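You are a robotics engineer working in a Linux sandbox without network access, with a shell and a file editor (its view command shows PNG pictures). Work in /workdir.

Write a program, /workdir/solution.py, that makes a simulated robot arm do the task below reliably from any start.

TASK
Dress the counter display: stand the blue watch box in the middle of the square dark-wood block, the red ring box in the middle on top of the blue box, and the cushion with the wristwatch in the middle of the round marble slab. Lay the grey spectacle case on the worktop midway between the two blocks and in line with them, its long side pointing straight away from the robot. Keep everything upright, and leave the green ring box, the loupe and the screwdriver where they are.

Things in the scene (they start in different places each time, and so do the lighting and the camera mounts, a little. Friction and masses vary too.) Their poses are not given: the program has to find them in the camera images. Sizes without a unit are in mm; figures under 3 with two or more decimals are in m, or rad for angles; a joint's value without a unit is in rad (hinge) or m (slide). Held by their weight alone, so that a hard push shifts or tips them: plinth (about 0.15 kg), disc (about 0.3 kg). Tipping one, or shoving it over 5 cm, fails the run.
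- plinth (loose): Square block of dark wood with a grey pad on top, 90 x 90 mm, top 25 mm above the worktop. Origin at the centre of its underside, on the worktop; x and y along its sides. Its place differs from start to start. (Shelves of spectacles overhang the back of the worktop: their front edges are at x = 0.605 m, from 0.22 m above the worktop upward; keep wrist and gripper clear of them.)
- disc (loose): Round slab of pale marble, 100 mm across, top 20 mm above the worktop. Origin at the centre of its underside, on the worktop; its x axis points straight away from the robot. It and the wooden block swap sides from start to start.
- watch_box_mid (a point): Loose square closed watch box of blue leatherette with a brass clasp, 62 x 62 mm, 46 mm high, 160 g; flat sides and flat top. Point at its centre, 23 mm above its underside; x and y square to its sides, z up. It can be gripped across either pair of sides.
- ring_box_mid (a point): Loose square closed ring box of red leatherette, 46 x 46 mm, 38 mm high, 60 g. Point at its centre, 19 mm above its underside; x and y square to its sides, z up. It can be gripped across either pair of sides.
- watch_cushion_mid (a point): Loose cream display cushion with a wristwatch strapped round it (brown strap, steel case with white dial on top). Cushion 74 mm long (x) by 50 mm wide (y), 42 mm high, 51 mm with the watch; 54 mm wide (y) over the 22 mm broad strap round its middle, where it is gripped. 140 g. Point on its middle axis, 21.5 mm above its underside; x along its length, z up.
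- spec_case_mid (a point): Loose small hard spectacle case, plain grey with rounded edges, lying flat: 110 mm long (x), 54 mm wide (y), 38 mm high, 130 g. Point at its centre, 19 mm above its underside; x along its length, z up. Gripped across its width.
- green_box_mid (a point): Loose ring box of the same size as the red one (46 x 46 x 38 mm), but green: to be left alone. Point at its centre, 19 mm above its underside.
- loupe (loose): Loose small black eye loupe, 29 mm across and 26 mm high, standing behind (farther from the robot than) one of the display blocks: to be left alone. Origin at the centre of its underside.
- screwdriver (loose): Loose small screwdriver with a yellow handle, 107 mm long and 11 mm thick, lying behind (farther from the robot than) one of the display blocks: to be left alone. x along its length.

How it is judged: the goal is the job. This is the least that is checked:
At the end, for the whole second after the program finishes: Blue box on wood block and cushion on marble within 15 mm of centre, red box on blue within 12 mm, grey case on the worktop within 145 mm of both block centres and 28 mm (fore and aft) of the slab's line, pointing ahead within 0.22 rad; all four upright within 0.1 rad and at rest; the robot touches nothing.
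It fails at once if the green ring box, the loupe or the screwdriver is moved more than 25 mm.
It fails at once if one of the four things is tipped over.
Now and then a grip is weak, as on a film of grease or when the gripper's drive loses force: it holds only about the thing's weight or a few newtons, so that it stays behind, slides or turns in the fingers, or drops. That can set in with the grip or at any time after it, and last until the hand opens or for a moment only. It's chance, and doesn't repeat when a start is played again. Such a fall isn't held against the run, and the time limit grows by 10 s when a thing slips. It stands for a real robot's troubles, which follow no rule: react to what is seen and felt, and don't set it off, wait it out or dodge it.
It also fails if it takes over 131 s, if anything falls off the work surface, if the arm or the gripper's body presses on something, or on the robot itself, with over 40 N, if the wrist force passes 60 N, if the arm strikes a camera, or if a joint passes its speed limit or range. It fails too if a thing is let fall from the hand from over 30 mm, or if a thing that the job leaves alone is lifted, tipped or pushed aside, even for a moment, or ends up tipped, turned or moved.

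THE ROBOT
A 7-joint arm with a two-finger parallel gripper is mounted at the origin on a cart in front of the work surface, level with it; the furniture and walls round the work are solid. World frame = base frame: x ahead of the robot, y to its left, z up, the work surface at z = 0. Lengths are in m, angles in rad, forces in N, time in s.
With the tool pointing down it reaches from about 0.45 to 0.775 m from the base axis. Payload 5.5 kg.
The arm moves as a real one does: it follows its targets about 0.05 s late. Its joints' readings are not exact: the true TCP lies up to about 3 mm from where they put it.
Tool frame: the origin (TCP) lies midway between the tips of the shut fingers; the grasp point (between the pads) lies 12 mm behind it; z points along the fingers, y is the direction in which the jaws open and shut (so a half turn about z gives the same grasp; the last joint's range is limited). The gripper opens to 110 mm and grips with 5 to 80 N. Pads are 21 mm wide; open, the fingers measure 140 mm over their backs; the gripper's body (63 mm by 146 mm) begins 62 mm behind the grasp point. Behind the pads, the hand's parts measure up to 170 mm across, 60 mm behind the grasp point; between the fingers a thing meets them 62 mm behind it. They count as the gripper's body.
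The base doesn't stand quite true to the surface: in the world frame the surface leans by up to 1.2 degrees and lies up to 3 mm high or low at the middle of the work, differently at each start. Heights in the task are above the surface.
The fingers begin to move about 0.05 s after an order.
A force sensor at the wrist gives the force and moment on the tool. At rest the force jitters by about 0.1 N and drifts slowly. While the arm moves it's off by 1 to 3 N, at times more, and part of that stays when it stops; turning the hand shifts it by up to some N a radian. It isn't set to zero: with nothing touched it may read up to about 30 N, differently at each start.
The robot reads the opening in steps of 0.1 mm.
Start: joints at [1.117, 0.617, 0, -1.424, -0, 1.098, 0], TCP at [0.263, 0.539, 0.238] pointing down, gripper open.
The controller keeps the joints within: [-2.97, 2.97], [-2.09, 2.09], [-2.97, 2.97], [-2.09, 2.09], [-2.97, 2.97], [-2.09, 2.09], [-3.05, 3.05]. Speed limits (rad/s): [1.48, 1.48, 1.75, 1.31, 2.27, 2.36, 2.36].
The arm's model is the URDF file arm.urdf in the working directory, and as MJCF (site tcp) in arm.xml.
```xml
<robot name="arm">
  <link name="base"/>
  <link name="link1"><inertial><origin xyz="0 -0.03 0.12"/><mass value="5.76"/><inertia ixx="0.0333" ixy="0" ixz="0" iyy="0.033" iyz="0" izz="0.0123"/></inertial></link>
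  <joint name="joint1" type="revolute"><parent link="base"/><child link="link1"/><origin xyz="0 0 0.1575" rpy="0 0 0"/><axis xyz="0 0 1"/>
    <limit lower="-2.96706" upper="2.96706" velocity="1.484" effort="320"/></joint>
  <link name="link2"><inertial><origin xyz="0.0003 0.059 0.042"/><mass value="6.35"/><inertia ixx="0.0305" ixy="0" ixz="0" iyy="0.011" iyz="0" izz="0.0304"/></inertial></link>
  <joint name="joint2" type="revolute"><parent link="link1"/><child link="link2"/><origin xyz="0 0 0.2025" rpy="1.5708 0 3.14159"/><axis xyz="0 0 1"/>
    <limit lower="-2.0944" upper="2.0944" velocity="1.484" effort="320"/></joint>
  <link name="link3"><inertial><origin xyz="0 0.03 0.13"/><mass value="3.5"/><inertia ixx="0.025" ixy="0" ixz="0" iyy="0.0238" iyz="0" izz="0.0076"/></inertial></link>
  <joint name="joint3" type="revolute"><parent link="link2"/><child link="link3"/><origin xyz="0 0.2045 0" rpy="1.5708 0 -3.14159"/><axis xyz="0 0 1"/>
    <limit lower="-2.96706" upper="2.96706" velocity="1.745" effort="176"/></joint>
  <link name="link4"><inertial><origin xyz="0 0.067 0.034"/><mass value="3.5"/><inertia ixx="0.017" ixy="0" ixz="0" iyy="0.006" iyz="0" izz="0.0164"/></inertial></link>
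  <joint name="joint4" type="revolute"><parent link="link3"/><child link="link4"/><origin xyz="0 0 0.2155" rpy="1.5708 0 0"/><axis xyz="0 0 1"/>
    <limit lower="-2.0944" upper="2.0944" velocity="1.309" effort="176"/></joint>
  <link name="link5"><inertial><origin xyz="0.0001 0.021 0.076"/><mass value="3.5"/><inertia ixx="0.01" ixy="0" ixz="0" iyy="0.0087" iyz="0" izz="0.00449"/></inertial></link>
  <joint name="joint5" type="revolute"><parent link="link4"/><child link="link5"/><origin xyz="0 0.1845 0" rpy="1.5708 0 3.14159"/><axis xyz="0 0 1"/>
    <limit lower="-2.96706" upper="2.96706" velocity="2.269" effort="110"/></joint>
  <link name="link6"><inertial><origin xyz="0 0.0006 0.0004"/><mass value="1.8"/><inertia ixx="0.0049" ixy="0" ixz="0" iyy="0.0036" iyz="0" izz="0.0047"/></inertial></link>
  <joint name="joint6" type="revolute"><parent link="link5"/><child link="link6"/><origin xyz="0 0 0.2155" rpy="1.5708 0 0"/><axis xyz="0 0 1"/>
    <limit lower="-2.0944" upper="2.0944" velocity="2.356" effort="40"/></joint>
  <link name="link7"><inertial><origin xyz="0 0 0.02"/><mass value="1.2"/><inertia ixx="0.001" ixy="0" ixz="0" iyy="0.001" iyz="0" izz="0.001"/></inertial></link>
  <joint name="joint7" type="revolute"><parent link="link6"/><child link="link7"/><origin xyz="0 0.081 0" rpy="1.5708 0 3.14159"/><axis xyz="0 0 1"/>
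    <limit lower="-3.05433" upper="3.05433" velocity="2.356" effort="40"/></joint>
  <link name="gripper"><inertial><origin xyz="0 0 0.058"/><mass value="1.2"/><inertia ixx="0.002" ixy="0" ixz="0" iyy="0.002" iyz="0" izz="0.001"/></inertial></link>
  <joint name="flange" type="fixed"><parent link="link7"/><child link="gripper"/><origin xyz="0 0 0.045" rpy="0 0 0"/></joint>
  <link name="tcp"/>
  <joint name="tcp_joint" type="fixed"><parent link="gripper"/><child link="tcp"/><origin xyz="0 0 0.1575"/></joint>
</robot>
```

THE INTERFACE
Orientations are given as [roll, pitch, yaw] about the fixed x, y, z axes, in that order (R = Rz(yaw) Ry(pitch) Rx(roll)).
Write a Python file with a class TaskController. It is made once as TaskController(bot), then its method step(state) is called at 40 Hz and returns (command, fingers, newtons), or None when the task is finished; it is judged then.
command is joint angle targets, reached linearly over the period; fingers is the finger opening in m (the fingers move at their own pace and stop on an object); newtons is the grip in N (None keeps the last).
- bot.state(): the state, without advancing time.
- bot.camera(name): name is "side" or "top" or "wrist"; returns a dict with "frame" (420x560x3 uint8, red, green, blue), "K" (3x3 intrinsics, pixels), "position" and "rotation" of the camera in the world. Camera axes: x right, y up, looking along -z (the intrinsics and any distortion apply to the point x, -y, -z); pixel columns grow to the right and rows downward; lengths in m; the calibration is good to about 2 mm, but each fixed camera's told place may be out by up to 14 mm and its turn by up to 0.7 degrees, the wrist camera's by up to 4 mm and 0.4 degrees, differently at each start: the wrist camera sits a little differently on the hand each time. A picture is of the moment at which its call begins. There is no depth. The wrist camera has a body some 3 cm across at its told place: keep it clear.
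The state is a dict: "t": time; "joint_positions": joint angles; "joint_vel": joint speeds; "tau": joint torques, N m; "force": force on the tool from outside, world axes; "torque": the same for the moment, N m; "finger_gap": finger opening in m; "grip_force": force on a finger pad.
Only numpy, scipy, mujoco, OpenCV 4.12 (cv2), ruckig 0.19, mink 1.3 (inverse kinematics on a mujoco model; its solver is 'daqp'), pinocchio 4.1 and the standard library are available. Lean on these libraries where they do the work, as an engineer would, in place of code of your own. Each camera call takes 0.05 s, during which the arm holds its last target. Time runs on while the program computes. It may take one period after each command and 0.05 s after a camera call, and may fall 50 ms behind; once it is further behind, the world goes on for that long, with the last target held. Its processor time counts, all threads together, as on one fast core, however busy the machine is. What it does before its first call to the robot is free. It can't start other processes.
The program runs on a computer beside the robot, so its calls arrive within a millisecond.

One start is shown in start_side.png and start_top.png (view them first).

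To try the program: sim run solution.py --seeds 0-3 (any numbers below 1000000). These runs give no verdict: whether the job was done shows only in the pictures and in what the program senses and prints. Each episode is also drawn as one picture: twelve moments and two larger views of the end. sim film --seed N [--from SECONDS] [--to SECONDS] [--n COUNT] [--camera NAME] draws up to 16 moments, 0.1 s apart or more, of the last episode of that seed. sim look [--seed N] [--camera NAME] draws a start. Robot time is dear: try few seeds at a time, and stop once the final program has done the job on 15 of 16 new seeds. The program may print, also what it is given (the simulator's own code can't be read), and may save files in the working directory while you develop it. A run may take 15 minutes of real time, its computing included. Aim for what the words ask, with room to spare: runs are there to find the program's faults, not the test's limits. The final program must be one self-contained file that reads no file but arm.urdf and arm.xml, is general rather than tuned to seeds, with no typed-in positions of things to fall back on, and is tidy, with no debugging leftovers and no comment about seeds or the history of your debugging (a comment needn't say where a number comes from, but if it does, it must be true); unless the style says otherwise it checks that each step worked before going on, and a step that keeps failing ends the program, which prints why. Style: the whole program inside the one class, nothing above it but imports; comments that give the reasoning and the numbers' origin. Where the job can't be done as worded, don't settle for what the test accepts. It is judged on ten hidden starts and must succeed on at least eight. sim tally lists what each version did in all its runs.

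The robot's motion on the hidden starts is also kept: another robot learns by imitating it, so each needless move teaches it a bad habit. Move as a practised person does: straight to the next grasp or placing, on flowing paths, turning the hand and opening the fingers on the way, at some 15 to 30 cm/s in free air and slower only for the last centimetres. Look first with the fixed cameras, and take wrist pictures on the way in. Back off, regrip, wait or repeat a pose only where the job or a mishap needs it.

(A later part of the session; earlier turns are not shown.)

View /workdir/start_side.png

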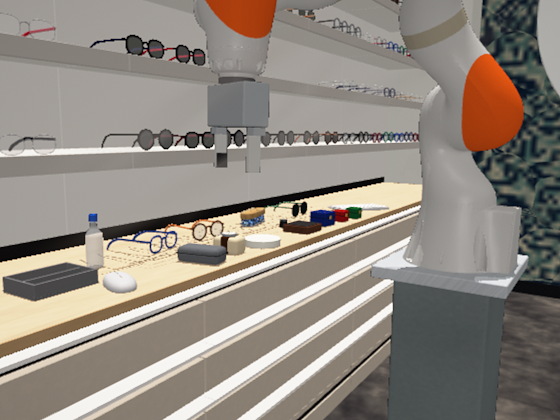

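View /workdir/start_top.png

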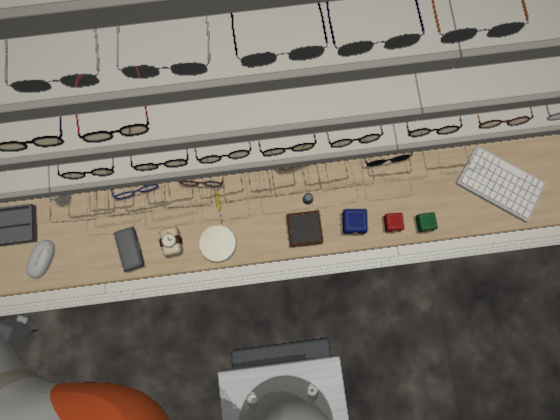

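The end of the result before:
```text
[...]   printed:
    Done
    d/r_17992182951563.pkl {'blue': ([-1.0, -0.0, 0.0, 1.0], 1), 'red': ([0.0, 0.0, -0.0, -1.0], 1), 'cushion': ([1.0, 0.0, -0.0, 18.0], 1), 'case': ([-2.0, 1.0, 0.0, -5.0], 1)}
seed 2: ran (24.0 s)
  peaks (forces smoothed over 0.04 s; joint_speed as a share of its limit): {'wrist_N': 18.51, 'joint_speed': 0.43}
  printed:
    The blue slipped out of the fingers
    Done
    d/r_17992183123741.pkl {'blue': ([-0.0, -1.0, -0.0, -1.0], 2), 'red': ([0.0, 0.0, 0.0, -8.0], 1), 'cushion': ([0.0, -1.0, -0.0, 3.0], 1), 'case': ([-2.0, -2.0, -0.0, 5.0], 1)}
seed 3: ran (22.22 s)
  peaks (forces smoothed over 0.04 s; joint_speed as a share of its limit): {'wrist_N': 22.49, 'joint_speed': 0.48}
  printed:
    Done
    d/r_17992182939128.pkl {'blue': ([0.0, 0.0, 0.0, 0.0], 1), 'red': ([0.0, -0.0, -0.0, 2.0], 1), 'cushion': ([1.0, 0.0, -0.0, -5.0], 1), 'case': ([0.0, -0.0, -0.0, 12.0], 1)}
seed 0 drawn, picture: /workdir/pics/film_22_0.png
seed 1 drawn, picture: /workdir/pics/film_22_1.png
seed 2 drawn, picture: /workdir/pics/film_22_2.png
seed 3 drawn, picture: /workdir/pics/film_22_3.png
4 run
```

```bash
cd /workdir; python show.py d/r_17992183123741.pkl
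```

View /workdir/r0.png

View /workdir/r1.png

View /workdir/pics/film_22_2.png

```text
0.00-2.17 arrived None [0. 0. 0. 0. 0.] [ 488.4  352.9   14.2 -160.6  100. ]
2.40-5.30 touched case [ 0.   0.  -4.5 -0.   0. ] [483.6  -4.9   8.3   0.  100. ]
5.47-7.55 arrived None [ 0. -0.  0.  0.  0.] [ 496.  -247.3    6.5 -155.1  100. ]
7.78-10.25 touched cushion [ 0.   0.  -1.8  0.   0. ] [490.4 119.4  30.6  -0.  100. ]
10.43-12.15 arrived None [0. 0. 0. 0. 0.] [499.1 255.3  14.2 238.8 100. ]
12.38-12.80 lost blue [ 19.8 380.4  29.5 342.7   0. ] [499.  253.3  62.6 237.1 100. ]
12.80-13.55 arrived None [-0.  0. -0.  0.  0.] [499.  253.3 120.2 237.1 100. ]
13.55-14.57 arrived None [0. 0. 0. 0. 0.] [503.  239.5  14.1 236.  100. ]
14.80-17.25 touched blue [0.  0.  0.2 0.  0. ] [ 479.1 -126.6   33.1 -106.9  100. ]
17.43-19.45 arrived None [ 0.  0.  0. -0.  0.] [ 496.6 -355.8    4.5    1.4  100. ]
19.68-21.70 touched red [ 0.   0.  -1.8  0.   0. ] [ 478.5 -126.7   77.5 -107.4  100. ]
21.88-22.60 arrived None [ 0.  0. -0.  0.  0.] [ 478.5 -126.7  142.4 -107.4  100. ]
pic 0.00 top
pic 0.05 wrist
    pad  [-2.3 -2.  -0.4 -5.4] [0.1 0.1 0.1 1.4] 1.00 1.00
pic 1.23 wrist
    case  [ 2.6  1.6  3.4 -1.2] [0.2 0.2 0.8 3. ] 0.93 0.93
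    blue  [-0.4  0.8  2.  -5.6] [0.2 1.  1.5 7.6] 0.49 0.98
pic 4.35 wrist
    case HELD [-1.1  0.   2.5  3.2] [0.2 0.3 0.7 8.4] 0.37 0.82
    disc  [  0.2   0.4   1.4 -11.8] [ 0.3  0.6  1.4 52.2] 0.43 0.90
pic 5.47 wrist
    case  [-1.1  0.1 -1.3  2.8] [0.2 0.1 0.7 4.1] 0.54 0.88
pic 6.95 wrist
    cushion  [ 4.1  1.1 -6.3 28.7] [0.5 0.1 1.6 7.5] 1.00 0.64
    red  [-0.4  0.2 -0.3  4.6] [0.5 0.9 1.7 7.2] 0.78 0.92
    plinth  [-0.2  0.4 -0.6  3.6] [0.4 0.7 1.2 3.9] 0.52 0.97
pic 9.53 wrist
    cushion HELD [ 0.  -0.1  0.8 -1.3] [ 0.6  0.1  1.4 16.1] 0.32 0.57
    disc  [-0.2  0.1  0.2 35.7] [ 0.3  0.2  1.4 51.3] 0.41 0.95
    blue  [ 0.3  1.9 -0.8 13.1] [0.4 0.8 1.1 8.2] 0.41 0.97
    case  [-0.1 -0.5 -1.  -5.1] [ 1.3  6.  12.3  4.6] 0.38 1.00
pic 10.43 wrist
    cushion  [-0.7 -0.3 -2.4  2.4] [0.5 0.1 0.9 9.5] 0.39 0.56
    disc  [-0.4  0.2 -2.5 52. ] [ 0.3  0.1  0.9 45.6] 0.46 0.93
pic 11.60 wrist
    blue  [-0.3  1.1 -1.   5.1] [0.4 0.1 1.2 3.8] 1.00 0.98
    disc  [-0.6  0.1  0.4  7.1] [ 0.5  2.4  4.4 80.8] 0.30 0.96
pic 13.55 wrist
    blue  [  2.9   2.1   0.5 -27.4] [0.4 0.3 1.6 4.4] 1.00 0.99
pic 13.62 wrist
    blue  [0.  0.  0.6 1.1] [0.4 0.3 1.6 4.4] 1.00 0.99
    disc  [-0.5  0.5  2.6 12.1] [ 0.4  1.   1.9 66.9] 0.52 1.00
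pic 16.77 wrist
    blue HELD [-0.5 -0.1 -0.2 -1.4] [0.3 0.1 0.8 5.8] 0.33 1.00
    plinth  [-0.2  0.7 -0.3 -5.1] [0.3 0.1 0.9 3.3] 0.40 0.97
    case  [ 0.5  0.7 -2.   5.5] [0.3 0.8 1.3 4.9] 0.50 1.00
pic 17.43 wrist
    blue  [-0.4 -0.1  1.  -0.5] [0.3 0.1 0.6 5.4] 0.36 1.00
    plinth  [-0.   0.9  1.1 -0.4] [0.3 0.1 0.6 2.7] 0.42 0.99
pic 18.95 wrist
    red  [0.1 0.1 0.5 3.4] [0.5 0.1 1.5 5.4] 1.00 0.97
    green  [ 0.4  0.8  0.7 18.4] [0.5 0.8 1.4 6.7] 0.78 0.96
pic 20.95 wrist
    red HELD [0.1 0.  2.1 2.4] [0.4 0.2 1.3 9. ] 0.30 1.00
    blue  [ 0.3 -0.1  0.8 -0.1] [0.4 0.2 1.3 7.3] 0.44 1.00
    plinth  [0.1 0.6 1.  0.6] [0.4 0.1 1.3 3.6] 0.46 1.00
    case  [ 0.3 -0.   0.7  3.2] [0.3 0.9 1.5 3.3] 0.82 0.95
pic 21.88 wrist
    red  [ 0.4 -0.   0.1 -9.1] [0.4 0.1 0.8 7.8] 0.47 0.98
    blue  [ 0.3 -0.2  0.7 -1.3] [0.4 0.1 1.  5.5] 0.47 1.00
    plinth  [ 0.2  0.3  1.  -2.8] [0.3 0.1 1.  3.2] 0.46 0.99
    case  [ 0.2 -0.   0.5  2.5] [0.3 0.9 1.4 4.1] 0.60 0.98
pic 22.60 top
pic 22.60 wrist
cpu [0.017, 0.017, 0.018, 0.019, 0.02, 0.021, 0.022, 0.127] gaps [ 25.  75.  75.  75.  75.  75.  75.  75.  75.  75.  75.  75.  75.  75.  75. 125.]
```

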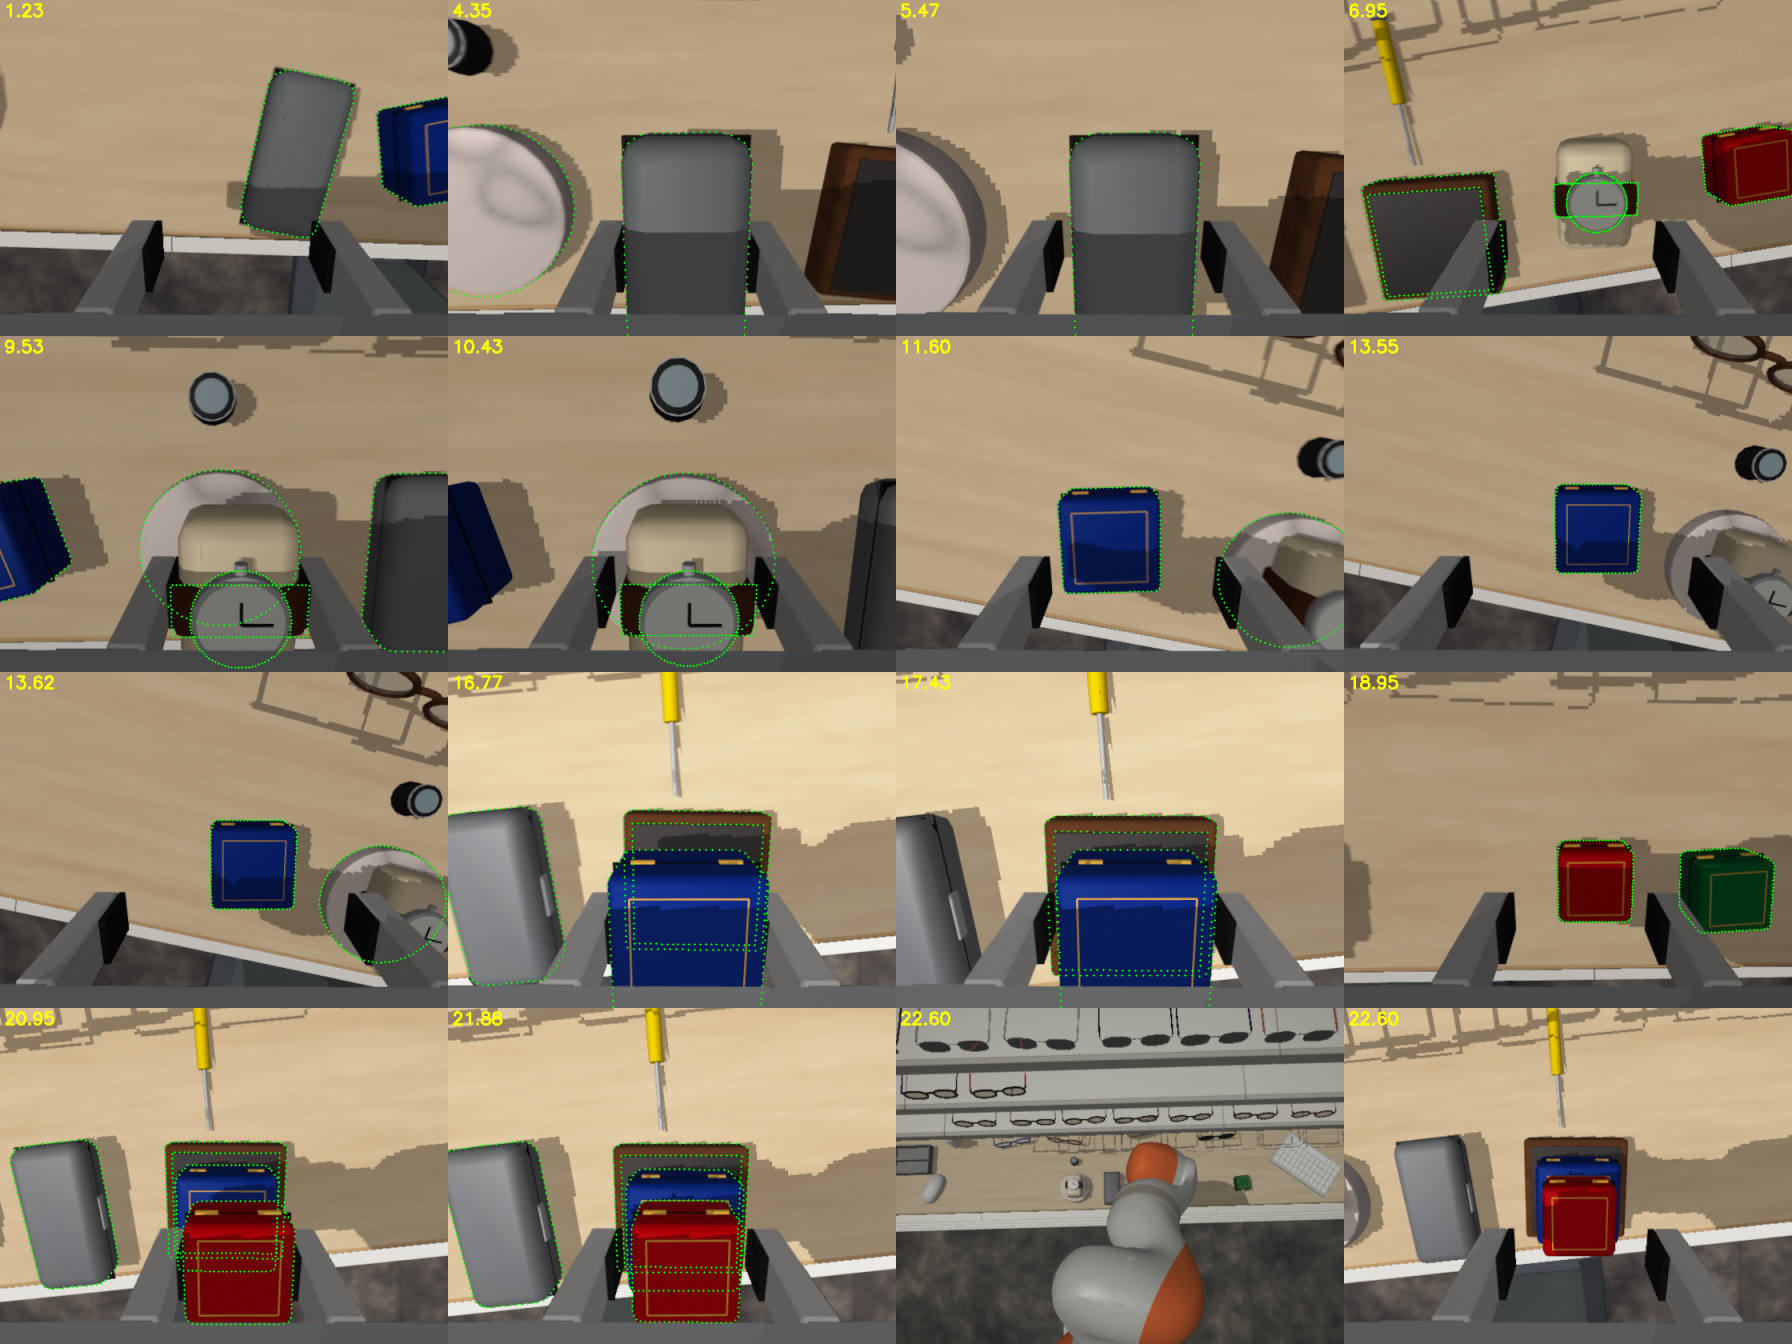

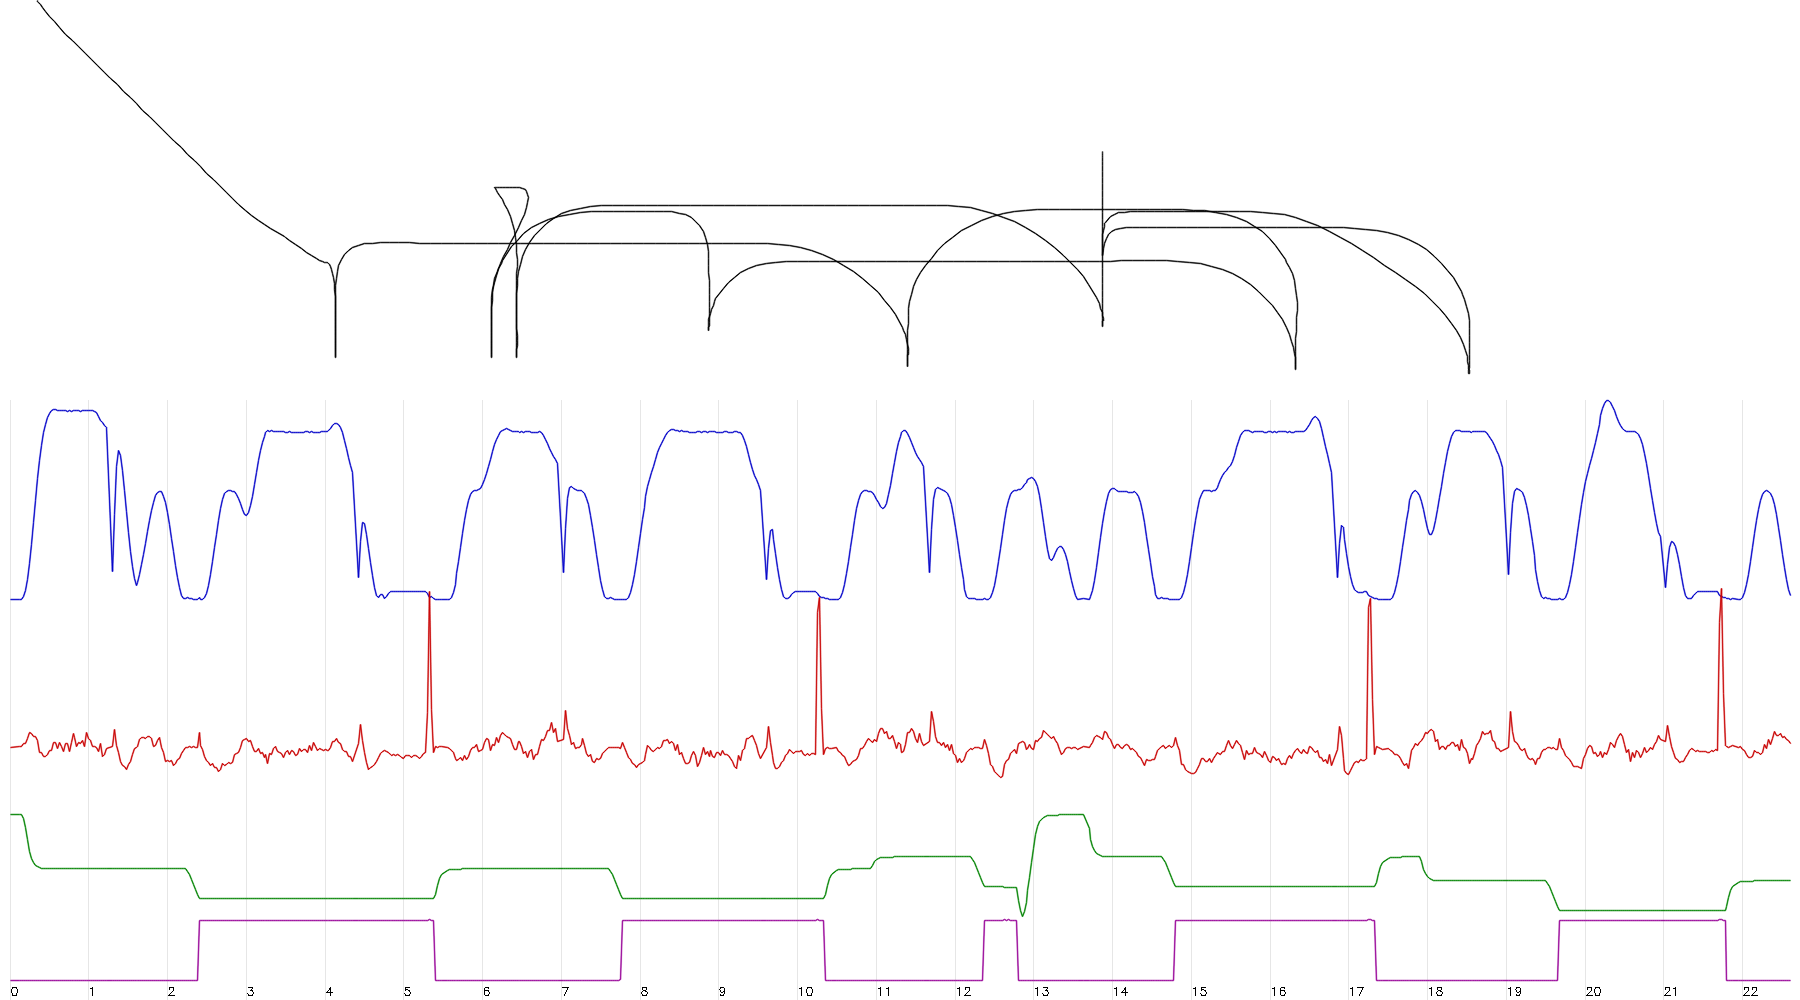

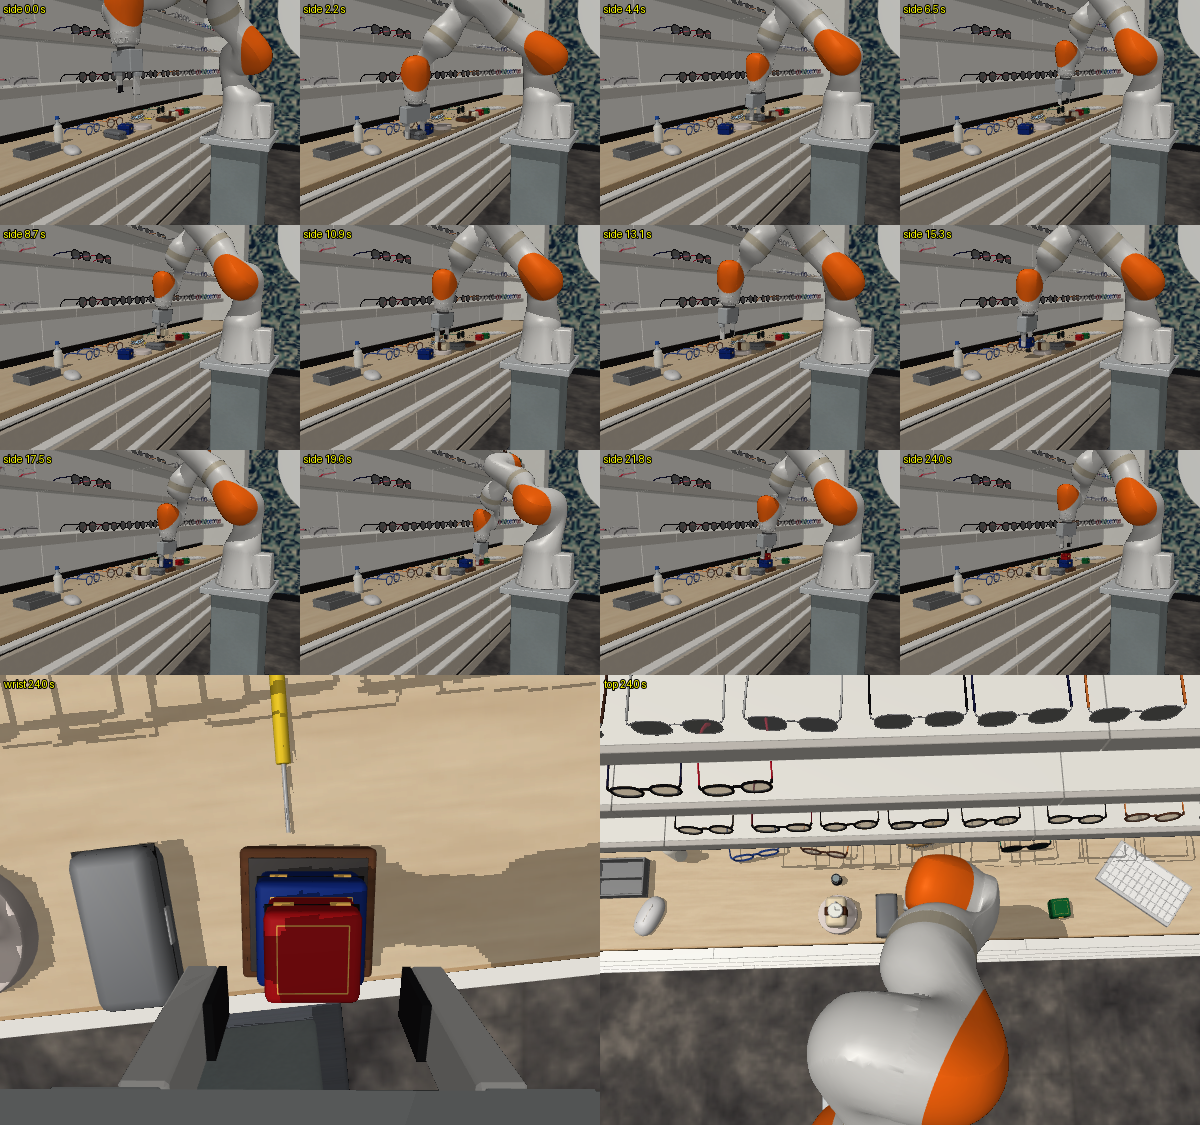

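```bash
cd /workdir; python show.py d/r_17992183123741.pkl 12.3 13.0 | tail -28; sim film --seed 2 --from 12.4 --to 13.5 --n 12 --camera wrist
```

```text
12.325 [499.1 255.3  14.2] 0.0142 [ -0.6  -4.  -15.3] 52.0 68.4 0.0 None
12.350 [499.1 255.3  14.2] 0.0142 [ -0.2  -4.1 -15.2] 48.2 64.8 0.0 None
12.375 [499.1 255.3  14.2] 0.0143 [ -0.6  -3.7 -13.7] 37.0 62.0 15.0 blue
12.400 [499.1 255.3  14.3] 0.0144 [ -0.5  -4.2 -14.8] 37.0 62.0 14.9 blue
12.425 [499.1 255.3  14.3] 0.0148 [ -0.1  -3.6 -16.1] 37.0 62.0 14.9 blue
12.450 [499.1 255.3  14.3] 0.0156 [ -0.4  -4.  -17.9] 37.0 62.0 14.9 blue
12.475 [499.  255.2  14.5] 0.0168 [ -0.5  -4.2 -18.2] 37.0 62.0 14.9 blue
12.500 [499.  255.2  15. ] 0.0187 [ -0.2  -4.7 -19. ] 37.0 62.0 14.9 blue
12.525 [498.9 255.2  15.8] 0.0211 [  0.   -4.6 -19.4] 37.0 62.0 14.9 blue
12.550 [498.9 255.2  17.1] 0.024 [ -0.1  -4.7 -19.8] 37.0 62.0 14.9 blue
12.575 [498.8 255.2  19. ] 0.0275 [  0.3  -4.  -20.1] 37.0 62.0 14.9 blue
12.600 [498.8 255.1  21.5] 0.0314 [ -1.   -4.6 -19.9] 37.0 62.0 14.9 blue
12.625 [498.8 255.1  24.5] 0.0357 [ -0.6  -5.2 -17.9] 37.0 61.9 15.0 blue
12.650 [498.8 255.1  28.1] 0.0401 [ -0.3  -4.4 -17.2] 37.0 61.9 15.0 blue
12.675 [498.9 255.2  32.1] 0.0446 [ -0.7  -4.2 -17. ] 37.0 61.9 15.0 blue
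12.700 [498.9 255.2  36.3] 0.0491 [ -0.4  -4.3 -16.1] 37.0 61.9 15.0 blue
12.725 [498.9 255.2  40.8] 0.0536 [  1.1  -4.6 -15.8] 37.0 61.9 15.0 blue
12.750 [499.  255.1  45.4] 0.0581 [  1.1  -3.7 -15.4] 37.0 61.8 15.0 blue
12.775 [499.  255.   49.9] 0.0626 [  0.5  -1.9 -16.1] 37.0 61.4 14.8 blue
12.800 [499.  254.7  54.5] 0.0671 [ -0.6  -1.1 -14.4] 110.0 52.8 0.0 None
12.825 [499.  254.1  59. ] 0.0716 [  0.1  -1.3 -14.2] 110.0 46.3 0.0 None
12.850 [498.9 253.1  63.5] 0.0761 [ -0.1  -0.5 -14.1] 110.0 42.6 0.0 None
12.875 [498.9 251.7  68.1] 0.0806 [ -0.7  -0.8 -14.2] 110.0 45.5 0.0 None
12.900 [498.8 249.9  72.6] 0.0851 [ -1.1  -2.2 -15.4] 110.0 51.6 0.0 None
12.925 [498.7 247.9  77.1] 0.0896 [ -1.4  -2.9 -15.2] 110.0 59.5 0.0 None
12.950 [498.6 245.6  81.6] 0.0941 [ -0.1  -4.8 -14.7] 110.0 68.5 0.0 None
12.975 [498.5 243.2  86.1] 0.0986 [ -0.3  -4.6 -15.3] 110.0 78.0 0.0 None
13.000 [498.4 240.9  90.6] 0.1028 [ -0.8  -4.8 -15.4] 110.0 88.0 0.0 None
picture: /workdir/pics/part_0_2.png
```

View /workdir/pics/part_0_2.png

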